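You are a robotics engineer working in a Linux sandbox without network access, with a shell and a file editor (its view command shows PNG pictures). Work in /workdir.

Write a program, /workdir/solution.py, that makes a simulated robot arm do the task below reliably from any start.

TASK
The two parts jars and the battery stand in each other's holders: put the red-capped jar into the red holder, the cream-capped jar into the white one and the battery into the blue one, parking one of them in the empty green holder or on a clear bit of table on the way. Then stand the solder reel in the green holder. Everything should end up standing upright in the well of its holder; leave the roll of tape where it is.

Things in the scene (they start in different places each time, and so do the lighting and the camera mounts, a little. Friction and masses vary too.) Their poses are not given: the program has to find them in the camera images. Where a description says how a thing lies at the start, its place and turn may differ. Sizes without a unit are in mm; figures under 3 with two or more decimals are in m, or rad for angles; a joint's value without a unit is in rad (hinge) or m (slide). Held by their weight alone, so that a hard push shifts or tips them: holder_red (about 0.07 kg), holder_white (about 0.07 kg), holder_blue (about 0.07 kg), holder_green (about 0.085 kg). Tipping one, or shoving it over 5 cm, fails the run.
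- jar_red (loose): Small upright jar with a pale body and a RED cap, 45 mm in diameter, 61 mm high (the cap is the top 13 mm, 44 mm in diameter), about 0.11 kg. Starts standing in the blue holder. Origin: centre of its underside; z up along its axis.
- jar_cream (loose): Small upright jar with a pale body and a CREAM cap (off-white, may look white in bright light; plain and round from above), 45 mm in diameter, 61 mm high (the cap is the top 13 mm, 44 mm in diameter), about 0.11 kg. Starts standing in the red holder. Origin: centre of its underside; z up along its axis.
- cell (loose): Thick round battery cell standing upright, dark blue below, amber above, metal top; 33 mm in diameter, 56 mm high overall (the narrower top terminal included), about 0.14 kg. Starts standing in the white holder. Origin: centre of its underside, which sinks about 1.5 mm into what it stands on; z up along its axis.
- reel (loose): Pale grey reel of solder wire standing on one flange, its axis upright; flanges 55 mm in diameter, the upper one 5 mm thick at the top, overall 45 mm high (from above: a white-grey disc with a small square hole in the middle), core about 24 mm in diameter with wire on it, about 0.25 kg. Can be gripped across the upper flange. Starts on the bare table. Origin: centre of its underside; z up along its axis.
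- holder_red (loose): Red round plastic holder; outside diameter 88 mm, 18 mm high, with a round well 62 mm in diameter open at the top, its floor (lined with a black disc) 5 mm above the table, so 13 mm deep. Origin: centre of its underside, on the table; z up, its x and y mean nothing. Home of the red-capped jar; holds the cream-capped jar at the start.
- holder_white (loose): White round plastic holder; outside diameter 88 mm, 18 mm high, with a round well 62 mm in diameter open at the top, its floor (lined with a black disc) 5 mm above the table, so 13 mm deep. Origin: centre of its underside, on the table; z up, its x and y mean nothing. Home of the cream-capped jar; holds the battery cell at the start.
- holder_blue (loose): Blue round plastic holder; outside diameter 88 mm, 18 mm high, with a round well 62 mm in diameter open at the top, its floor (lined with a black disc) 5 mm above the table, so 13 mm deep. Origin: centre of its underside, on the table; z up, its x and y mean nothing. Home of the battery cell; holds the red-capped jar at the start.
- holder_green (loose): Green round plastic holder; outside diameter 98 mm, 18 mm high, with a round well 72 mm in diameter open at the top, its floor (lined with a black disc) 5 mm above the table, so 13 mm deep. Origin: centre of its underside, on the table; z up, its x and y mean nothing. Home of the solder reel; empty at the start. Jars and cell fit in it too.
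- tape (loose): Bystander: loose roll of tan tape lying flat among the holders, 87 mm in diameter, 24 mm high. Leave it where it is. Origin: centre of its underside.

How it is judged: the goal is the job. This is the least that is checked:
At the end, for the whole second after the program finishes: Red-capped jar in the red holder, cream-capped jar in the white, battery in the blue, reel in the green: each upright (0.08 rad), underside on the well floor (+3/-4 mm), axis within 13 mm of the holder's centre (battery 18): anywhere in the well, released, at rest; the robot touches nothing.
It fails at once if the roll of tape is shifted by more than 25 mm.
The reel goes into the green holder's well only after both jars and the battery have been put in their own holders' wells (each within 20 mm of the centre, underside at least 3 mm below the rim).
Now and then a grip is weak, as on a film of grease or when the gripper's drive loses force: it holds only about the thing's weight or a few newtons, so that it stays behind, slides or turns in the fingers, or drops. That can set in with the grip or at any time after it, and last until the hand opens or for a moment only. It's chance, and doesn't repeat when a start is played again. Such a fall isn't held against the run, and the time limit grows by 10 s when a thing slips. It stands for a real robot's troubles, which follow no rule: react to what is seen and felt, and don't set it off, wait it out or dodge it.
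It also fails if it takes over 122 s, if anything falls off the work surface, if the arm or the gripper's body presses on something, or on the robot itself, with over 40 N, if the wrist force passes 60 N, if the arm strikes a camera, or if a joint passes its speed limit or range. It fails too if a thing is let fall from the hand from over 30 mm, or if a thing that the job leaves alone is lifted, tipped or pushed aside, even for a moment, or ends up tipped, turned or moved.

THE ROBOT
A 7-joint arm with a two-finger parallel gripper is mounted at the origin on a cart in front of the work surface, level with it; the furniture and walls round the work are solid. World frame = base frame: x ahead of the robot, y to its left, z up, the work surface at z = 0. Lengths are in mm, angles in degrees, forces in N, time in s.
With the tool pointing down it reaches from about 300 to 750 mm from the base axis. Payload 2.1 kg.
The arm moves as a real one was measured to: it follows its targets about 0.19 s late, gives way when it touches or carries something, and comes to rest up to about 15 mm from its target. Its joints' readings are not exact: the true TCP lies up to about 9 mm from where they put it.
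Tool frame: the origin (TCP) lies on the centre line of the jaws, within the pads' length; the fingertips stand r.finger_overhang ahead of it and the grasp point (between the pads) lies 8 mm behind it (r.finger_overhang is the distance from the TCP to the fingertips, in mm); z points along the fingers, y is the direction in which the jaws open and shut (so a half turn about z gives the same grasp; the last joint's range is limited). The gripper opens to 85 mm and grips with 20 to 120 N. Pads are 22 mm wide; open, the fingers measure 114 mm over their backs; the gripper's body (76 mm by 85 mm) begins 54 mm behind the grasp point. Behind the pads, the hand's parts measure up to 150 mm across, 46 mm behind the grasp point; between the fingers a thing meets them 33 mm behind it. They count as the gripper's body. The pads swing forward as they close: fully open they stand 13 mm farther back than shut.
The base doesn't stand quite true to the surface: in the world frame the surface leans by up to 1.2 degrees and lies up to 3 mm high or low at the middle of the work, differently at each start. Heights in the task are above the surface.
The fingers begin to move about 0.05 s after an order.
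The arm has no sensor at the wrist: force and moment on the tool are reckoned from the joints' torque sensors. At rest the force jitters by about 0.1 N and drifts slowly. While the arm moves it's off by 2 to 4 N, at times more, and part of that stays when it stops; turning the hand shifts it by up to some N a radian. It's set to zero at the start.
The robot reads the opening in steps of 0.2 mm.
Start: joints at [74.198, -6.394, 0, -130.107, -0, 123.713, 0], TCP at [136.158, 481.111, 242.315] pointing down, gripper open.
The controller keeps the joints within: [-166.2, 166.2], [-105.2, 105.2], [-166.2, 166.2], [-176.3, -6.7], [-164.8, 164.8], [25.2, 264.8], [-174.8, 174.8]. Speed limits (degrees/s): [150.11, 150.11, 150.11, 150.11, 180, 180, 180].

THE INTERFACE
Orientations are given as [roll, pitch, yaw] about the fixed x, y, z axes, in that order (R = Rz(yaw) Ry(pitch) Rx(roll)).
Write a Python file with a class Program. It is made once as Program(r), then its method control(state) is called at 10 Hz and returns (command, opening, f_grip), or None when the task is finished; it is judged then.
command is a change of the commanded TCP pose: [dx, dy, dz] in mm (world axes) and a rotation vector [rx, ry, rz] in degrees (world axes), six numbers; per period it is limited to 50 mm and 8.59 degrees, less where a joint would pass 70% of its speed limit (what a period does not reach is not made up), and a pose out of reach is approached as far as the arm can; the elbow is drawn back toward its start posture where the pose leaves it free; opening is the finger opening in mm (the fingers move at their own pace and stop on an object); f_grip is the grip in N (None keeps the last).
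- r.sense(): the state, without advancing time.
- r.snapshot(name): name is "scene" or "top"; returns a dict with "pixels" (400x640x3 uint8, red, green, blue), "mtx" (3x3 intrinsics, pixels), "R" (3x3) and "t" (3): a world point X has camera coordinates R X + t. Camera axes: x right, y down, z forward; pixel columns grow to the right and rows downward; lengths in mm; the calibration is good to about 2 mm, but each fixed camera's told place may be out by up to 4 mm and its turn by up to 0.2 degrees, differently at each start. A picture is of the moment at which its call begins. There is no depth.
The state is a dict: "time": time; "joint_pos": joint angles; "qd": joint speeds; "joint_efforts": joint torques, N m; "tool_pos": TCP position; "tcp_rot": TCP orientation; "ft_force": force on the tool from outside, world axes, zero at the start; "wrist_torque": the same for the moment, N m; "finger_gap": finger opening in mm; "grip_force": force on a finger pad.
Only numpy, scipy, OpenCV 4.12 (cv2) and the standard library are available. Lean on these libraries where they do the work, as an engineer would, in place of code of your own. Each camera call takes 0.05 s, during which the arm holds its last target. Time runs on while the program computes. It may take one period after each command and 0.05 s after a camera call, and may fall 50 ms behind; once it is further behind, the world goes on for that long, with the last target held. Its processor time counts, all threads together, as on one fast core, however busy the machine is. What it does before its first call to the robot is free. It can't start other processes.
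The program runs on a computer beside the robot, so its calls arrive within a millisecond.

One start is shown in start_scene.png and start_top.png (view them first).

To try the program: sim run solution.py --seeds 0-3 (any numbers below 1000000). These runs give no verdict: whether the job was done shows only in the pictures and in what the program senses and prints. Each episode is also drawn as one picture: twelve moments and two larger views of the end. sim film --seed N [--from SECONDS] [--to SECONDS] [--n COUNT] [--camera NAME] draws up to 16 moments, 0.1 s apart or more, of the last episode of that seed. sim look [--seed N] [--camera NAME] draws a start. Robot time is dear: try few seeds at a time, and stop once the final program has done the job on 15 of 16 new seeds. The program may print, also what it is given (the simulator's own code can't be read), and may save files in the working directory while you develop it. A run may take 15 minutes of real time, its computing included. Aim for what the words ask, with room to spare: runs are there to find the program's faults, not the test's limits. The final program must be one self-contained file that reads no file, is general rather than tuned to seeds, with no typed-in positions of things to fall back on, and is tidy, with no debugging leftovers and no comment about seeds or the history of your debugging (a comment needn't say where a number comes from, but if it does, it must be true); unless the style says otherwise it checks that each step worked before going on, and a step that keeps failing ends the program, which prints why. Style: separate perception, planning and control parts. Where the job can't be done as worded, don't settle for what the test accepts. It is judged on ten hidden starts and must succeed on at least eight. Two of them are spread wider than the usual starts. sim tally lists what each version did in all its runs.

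```bash
cd /workdir; ls -la; sim --help; python3 -V; nproc
```

View /workdir/start_scene.png

View /workdir/start_top.png

```text
total 760
drwxr-xr-x  3 agent agent   4096 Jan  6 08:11 .
drwxr-xr-x 23 root  root    4096 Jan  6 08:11 ..
drwxr-xr-x  2 agent agent   4096 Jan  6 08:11 pics
-rw-r--r--  1 agent agent 357614 Jan  1  1970 start_scene.png
-rw-r--r--  1 agent agent 404445 Jan  1  1970 start_top.png
usage: sim [-h] {run,look,film,tally} ...

positional arguments:
  {run,look,film,tally}

options:
  -h, --help            show this help message and exit
Python 3.13.15
4
```

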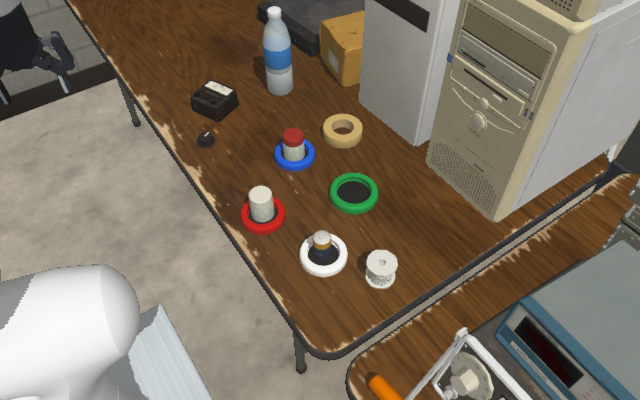

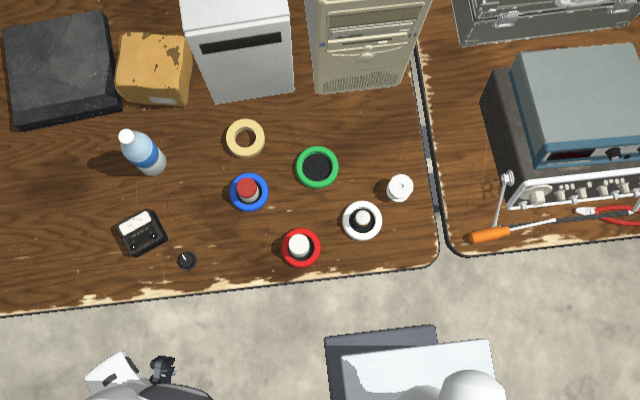

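```bash
cd /workdir; for c in run look film tally; do sim $c --help; done; ls pics; python3 -c "import cv2,scipy,numpy;print(cv2.__version__,scipy.__version__,numpy.__version__)"; sim look --seed 1
```

```text
usage: sim run [-h] [--seeds SEEDS] [--film] program

positional arguments:
  program

options:
  -h, --help     show this help message and exit
  --seeds SEEDS
  --film
usage: sim look [-h] [--seed SEED] [--camera CAMERA]

options:
  -h, --help       show this help message and exit
  --seed SEED
  --camera CAMERA
usage: sim film [-h] [--seed SEED] [--from START] [--to STOP] [--n N]
                [--camera CAMERA]

options:
  -h, --help       show this help message and exit
  --seed SEED
  --from START
  --to STOP
  --n N
  --camera CAMERA
usage: sim tally [-h] [program]

positional arguments:
  program

options:
  -h, --help  show this help message and exit
4.12.0 1.16.1 2.3.5
picture: /workdir/pics/look_1.png
```

```bash
cd /workdir; mkdir -p data dev; cat > dev/cap.py <<'E'
import numpy as np, pickle, hashlib, os, time
class Program:
    def __init__(s,r):
        s.r=r
    def control(s,st):
        d={n:s.r.snapshot(n) for n in("top","scene")}
        d['st']=st
        k=len(os.listdir('/workdir/data'))
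        h=hashlib.md5(d['top']['t'].tobytes()).hexdigest()[:6]
        pickle.dump(d,open(f'/workdir/data/{h}.pk','wb'))
        print(h, s.r.finger_overhang, st, [ (d[n]['mtx'],d[n]['R'],d[n]['t']) for n in('top','scene')] if k==0 else '', [a for a in dir(s.r) if a[0]!='_'])
        return None
E
sim run dev/cap.py --seeds 0; ls data pics
```

View /workdir/pics/look_1.png

```text
seed 0: ran (1.4 s)
  peaks (forces smoothed over 0.04 s; joint_speed as a share of its limit): {'wrist_N': 0.03, 'joint_speed': 0.0}
  printed:
    af5566 11.0 {'time': 0.0, 'joint_pos': array([ 7.41977805e+01, -6.29405798e+00,  4.91803687e-04, -1.30137453e+02,
           -8.04414500e-06,  1.23721814e+02,  4.70970576e-04]), 'qd': array([-0.20270545, -0.0762492 , -0.16746989, -0.00267362,  0.09629314,
            0.30854446,  0.04968024]), 'joint_efforts': array([ -0.14464827, -27.20591952,  -0.20952235,  23.04684295,
             0.65604194,   2.43950304,   0.08049084]), 'tool_pos': array([136.06485683, 480.78717185, 241.21600942]), 'tcp_rot': array([1.79999938e+02, 1.21580848e-01, 7.41978027e+01]), 'ft_force': array([0., 0., 0.]), 'wrist_torque': array([-0.00224233, -0.00145042, -0.00337282]), 'grip_force': 0.0, 'finger_gap': 85.491} [(array([[604.57453526,   0.        , 306.54675641],
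           [  0.        , 604.57453526, 188.01089843],
           [  0.        ,   0.        ,   1.        ]]), array([[-0.00274427, -0.99994797, -0.00982502],
           [-0.97650996,  0.00479655, -0.21541888],
           [ 0.2154548 ,  0.00900306, -0.97647231]]), array([ 224.19213666,  528.80034519, 1237.93858991])), (array([[516.36670418,   0.        , 320.26222268],
           [  0.        , 516.36670418, 187.69051405],
           [  0.        ,   0.        ,   1.        ]]), array([[ 0.79936574, -0.60014579, -0.02897306],
           [-0.46241696, -0.58369589, -0.66743513],
           [ 0.38364693,  0.54692242, -0.74410409]]), array([-287.62037255,  373.75359027,  723.58243852]))] ['PlanningError', 'finger_overhang', 'sense', 'snapshot']
1 run
data:
af5566.pk

pics:
look_1.png
```

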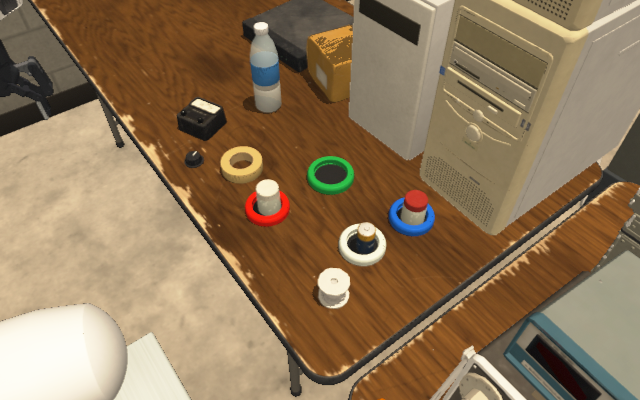

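```bash
cd /workdir; sed -i 's/print(h.*/print(h)/' dev/cap.py; sim run dev/cap.py --seeds 1-23 > dev/cap.log; python3 - <<'E'
import re,os,pickle,cv2,numpy as np
t=open('dev/cap.log').read()
for s,h in re.findall(r'seed (\d+):.*?printed:\s+(\w{6})',t,re.S): os.rename(f'data/{h}.pk',f'data/s{s}.pk')
os.rename('data/af5566.pk','data/s0.pk')
D=[pickle.load(open(f'data/s{i}.pk','rb')) for i in range(24)]
for d in D: print([np.round(-d[n]['R'].T@d[n]['t']) for n in('top','scene')],d['top']['mtx'][0,0])
for k in range(2):
  ims=[d['top']['pixels'][40:330,60:520,::-1] for d in D[12*k:12*k+12]]
  cv2.imwrite(f'dev/m{k}.png',np.vstack([np.hstack(ims[i*3:i*3+3]) for i in range(4)]))
E
```

View /workdir/dev/m0.png

View /workdir/dev/m1.png

```text
[array([ 250.,  210., 1325.]), array([ 125., -350.,  780.])] 604.5745352624423
[array([ 274.,  215., 1323.]), array([ 153., -323.,  794.])] 604.5745352624423
[array([ 232.,  189., 1344.]), array([ 118., -354.,  784.])] 604.5745352624423
[array([ 226.,  199., 1333.]), array([ 114., -337.,  784.])] 604.5745352624423
[array([ 269.,  217., 1323.]), array([ 146., -318.,  817.])] 604.5745352624423
[array([ 228.,  190., 1345.]), array([ 131., -328.,  775.])] 604.5745352624423
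[array([ 256.,  189., 1352.]), array([ 154., -318.,  814.])] 604.5745352624423
[array([ 242.,  202., 1314.]), array([ 104., -349.,  770.])] 604.5745352624423
[array([ 236.,  222., 1338.]), array([ 114., -322.,  808.])] 604.5745352624423
[array([ 242.,  217., 1345.]), array([ 133., -305.,  793.])] 604.5745352624423
[array([ 258.,  200., 1354.]), array([ 122., -328.,  785.])] 604.5745352624423
[array([ 219.,  220., 1311.]), array([ 106., -313.,  803.])] 604.5745352624423
[array([ 216.,  218., 1346.]), array([ 131., -320.,  802.])] 604.5745352624423
[array([ 267.,  191., 1327.]), array([ 139., -329.,  788.])] 604.5745352624423
[array([ 216.,  217., 1313.]), array([ 124., -322.,  783.])] 604.5745352624423
[array([ 225.,  177., 1311.]), array([ 104., -341.,  770.])] 604.5745352624423
[array([ 231.,  219., 1350.]), array([ 123., -342.,  811.])] 604.5745352624423
[array([ 244.,  199., 1314.]), array([ 128., -349.,  779.])] 604.5745352624423
[array([ 199.,  197., 1340.]), array([ 118., -332.,  799.])] 604.5745352624423
[array([ 216.,  189., 1342.]), array([ 121., -356.,  790.])] 604.5745352624423
[array([ 242.,  236., 1338.]), array([ 105., -325.,  785.])] 604.5745352624423
[array([ 274.,  214., 1357.]), array([ 137., -323.,  832.])] 604.5745352624423
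[array([ 266.,  214., 1352.]), array([ 113., -314.,  798.])] 604.5745352624423
[array([ 225.,  229., 1346.]), array([ 117., -339.,  796.])] 604.5745352624423
```

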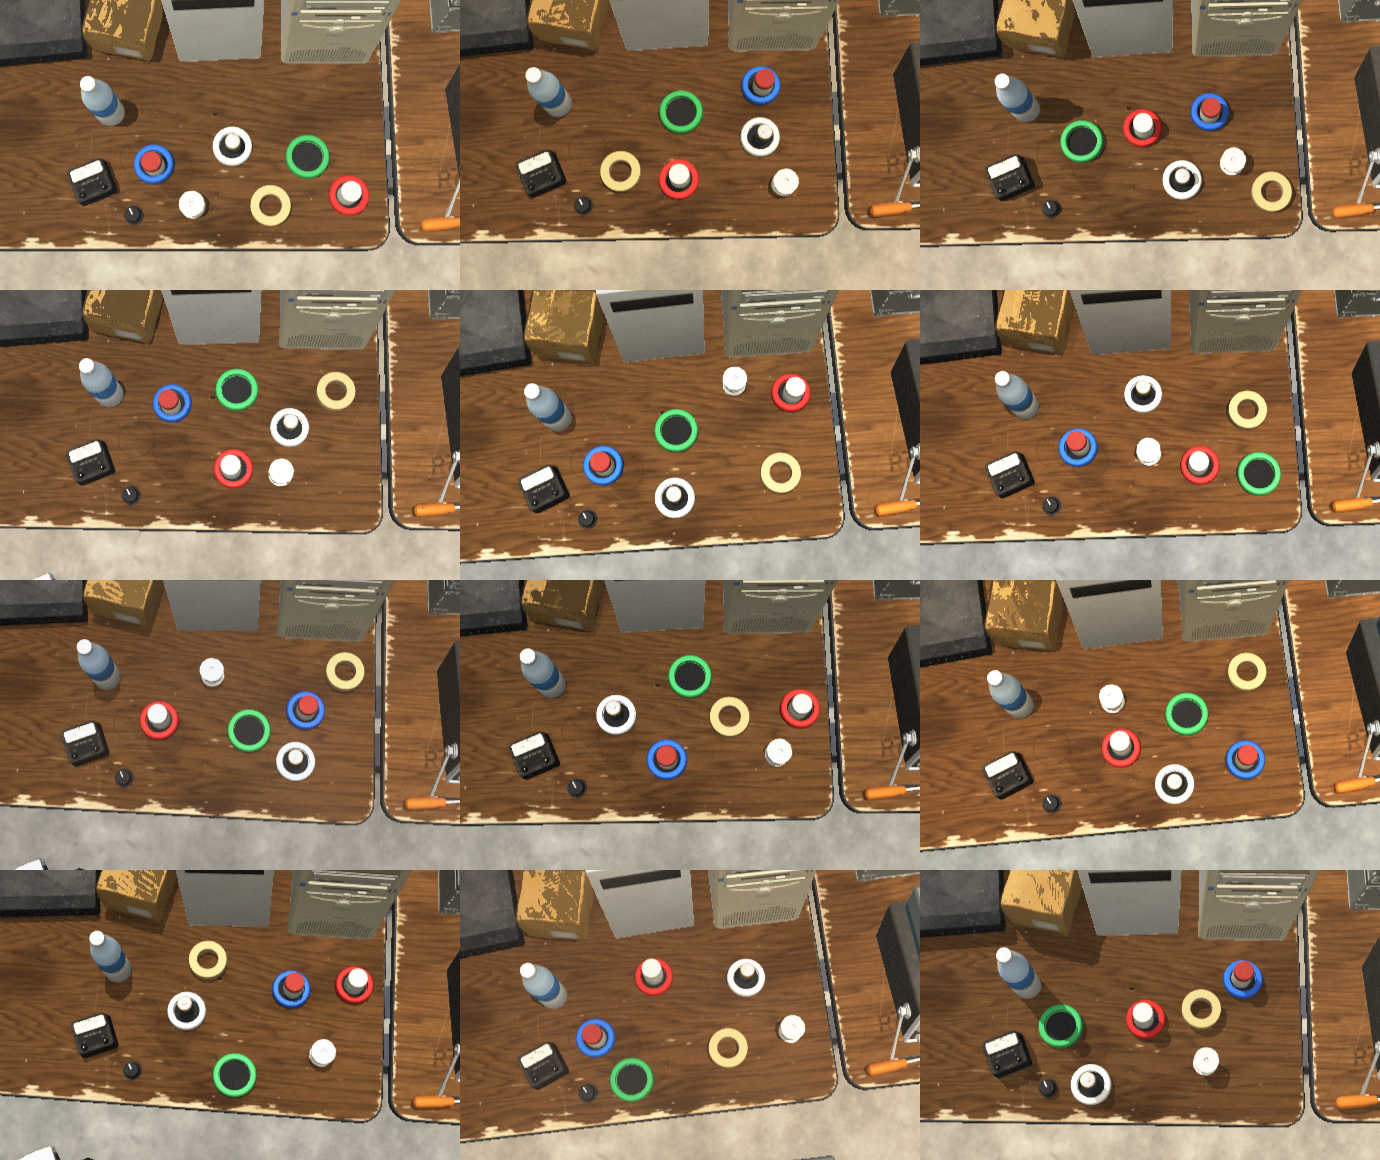

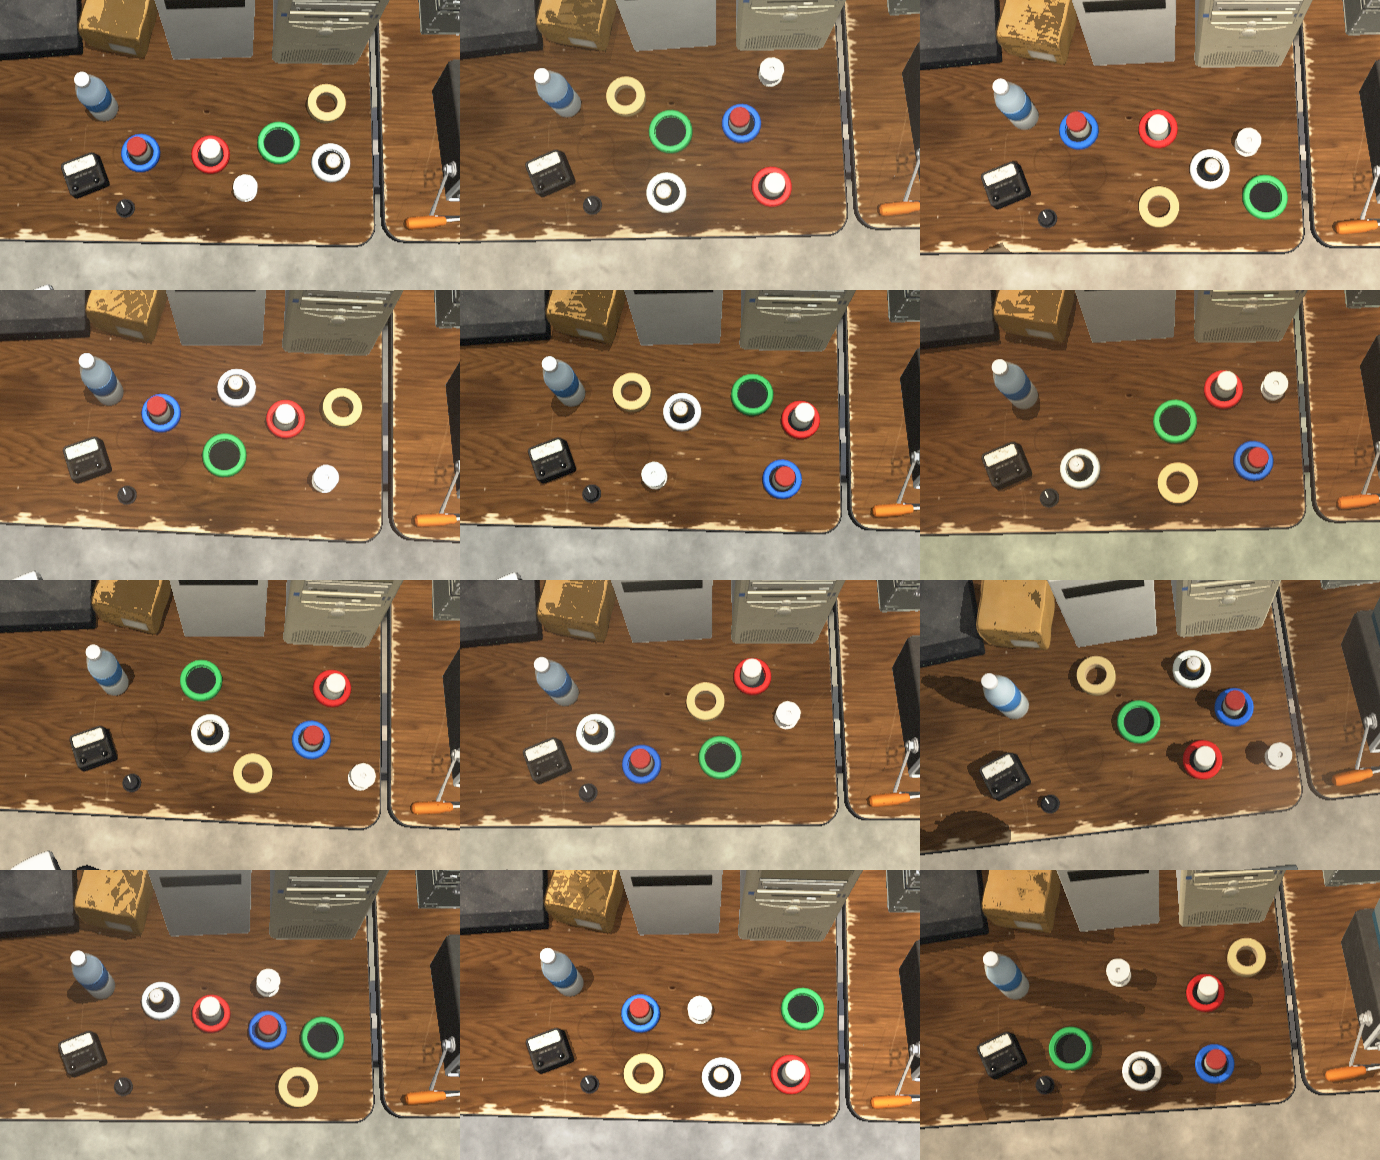

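```bash
cd /workdir; cat > dev/v.py <<'E'
import pickle,cv2,numpy as np
D=[pickle.load(open(f'data/s{i}.pk','rb')) for i in range(24)]
ims=[d['scene']['pixels'][0:350,130:560,::-1] for d in [D[i] for i in (0,2,4,6,9,10,11,14,17,18,20,23)]]
cv2.imwrite(f'dev/m0.png',np.vstack([np.hstack(ims[i*4:i*4+4]) for i in range(3)]))
def rect(c,z):
    # col -> y = 600-col ; row -> x = 900-row
    A=np.array([[0,-1,900],[-1,0,600],[0,0,z]],float)
    M=c['R']@A; M[:,2]+=c['t']
    im=cv2.warpPerspective(c['pixels'][...,::-1],c['mtx']@M,(900,650),flags=cv2.INTER_CUBIC|cv2.WARP_INVERSE_MAP)
    for x in range(300,900,100): cv2.line(im,(0,900-x),(900,900-x),(255,255,0)); cv2.putText(im,str(x),(0,900-x),0,.5,(255,255,255))
    for y in range(-200,600,100): cv2.line(im,(600-y,0),(600-y,650),(255,255,0)); cv2.putText(im,str(y),(600-y,640),0,.5,(255,255,255))
    return im
cv2.imwrite('dev/m1.png',np.vstack([np.hstack([rect(D[i][n],0) for n in('top','scene')]) for i in (4,20)]))
a=cv2.resize(D[20]['top']['pixels'][100:260,200:460,::-1],None,fx=5,fy=5,interpolation=cv2.INTER_CUBIC)
b=cv2.resize(D[20]['scene']['pixels'][130:310,200:460,::-1],None,fx=5,fy=5,interpolation=cv2.INTER_CUBIC)
cv2.imwrite('dev/m2.png',np.vstack([a,b]))
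E
python3 dev/v.py
```

View /workdir/dev/m0.png

View /workdir/dev/m1.png

View /workdir/dev/m2.png

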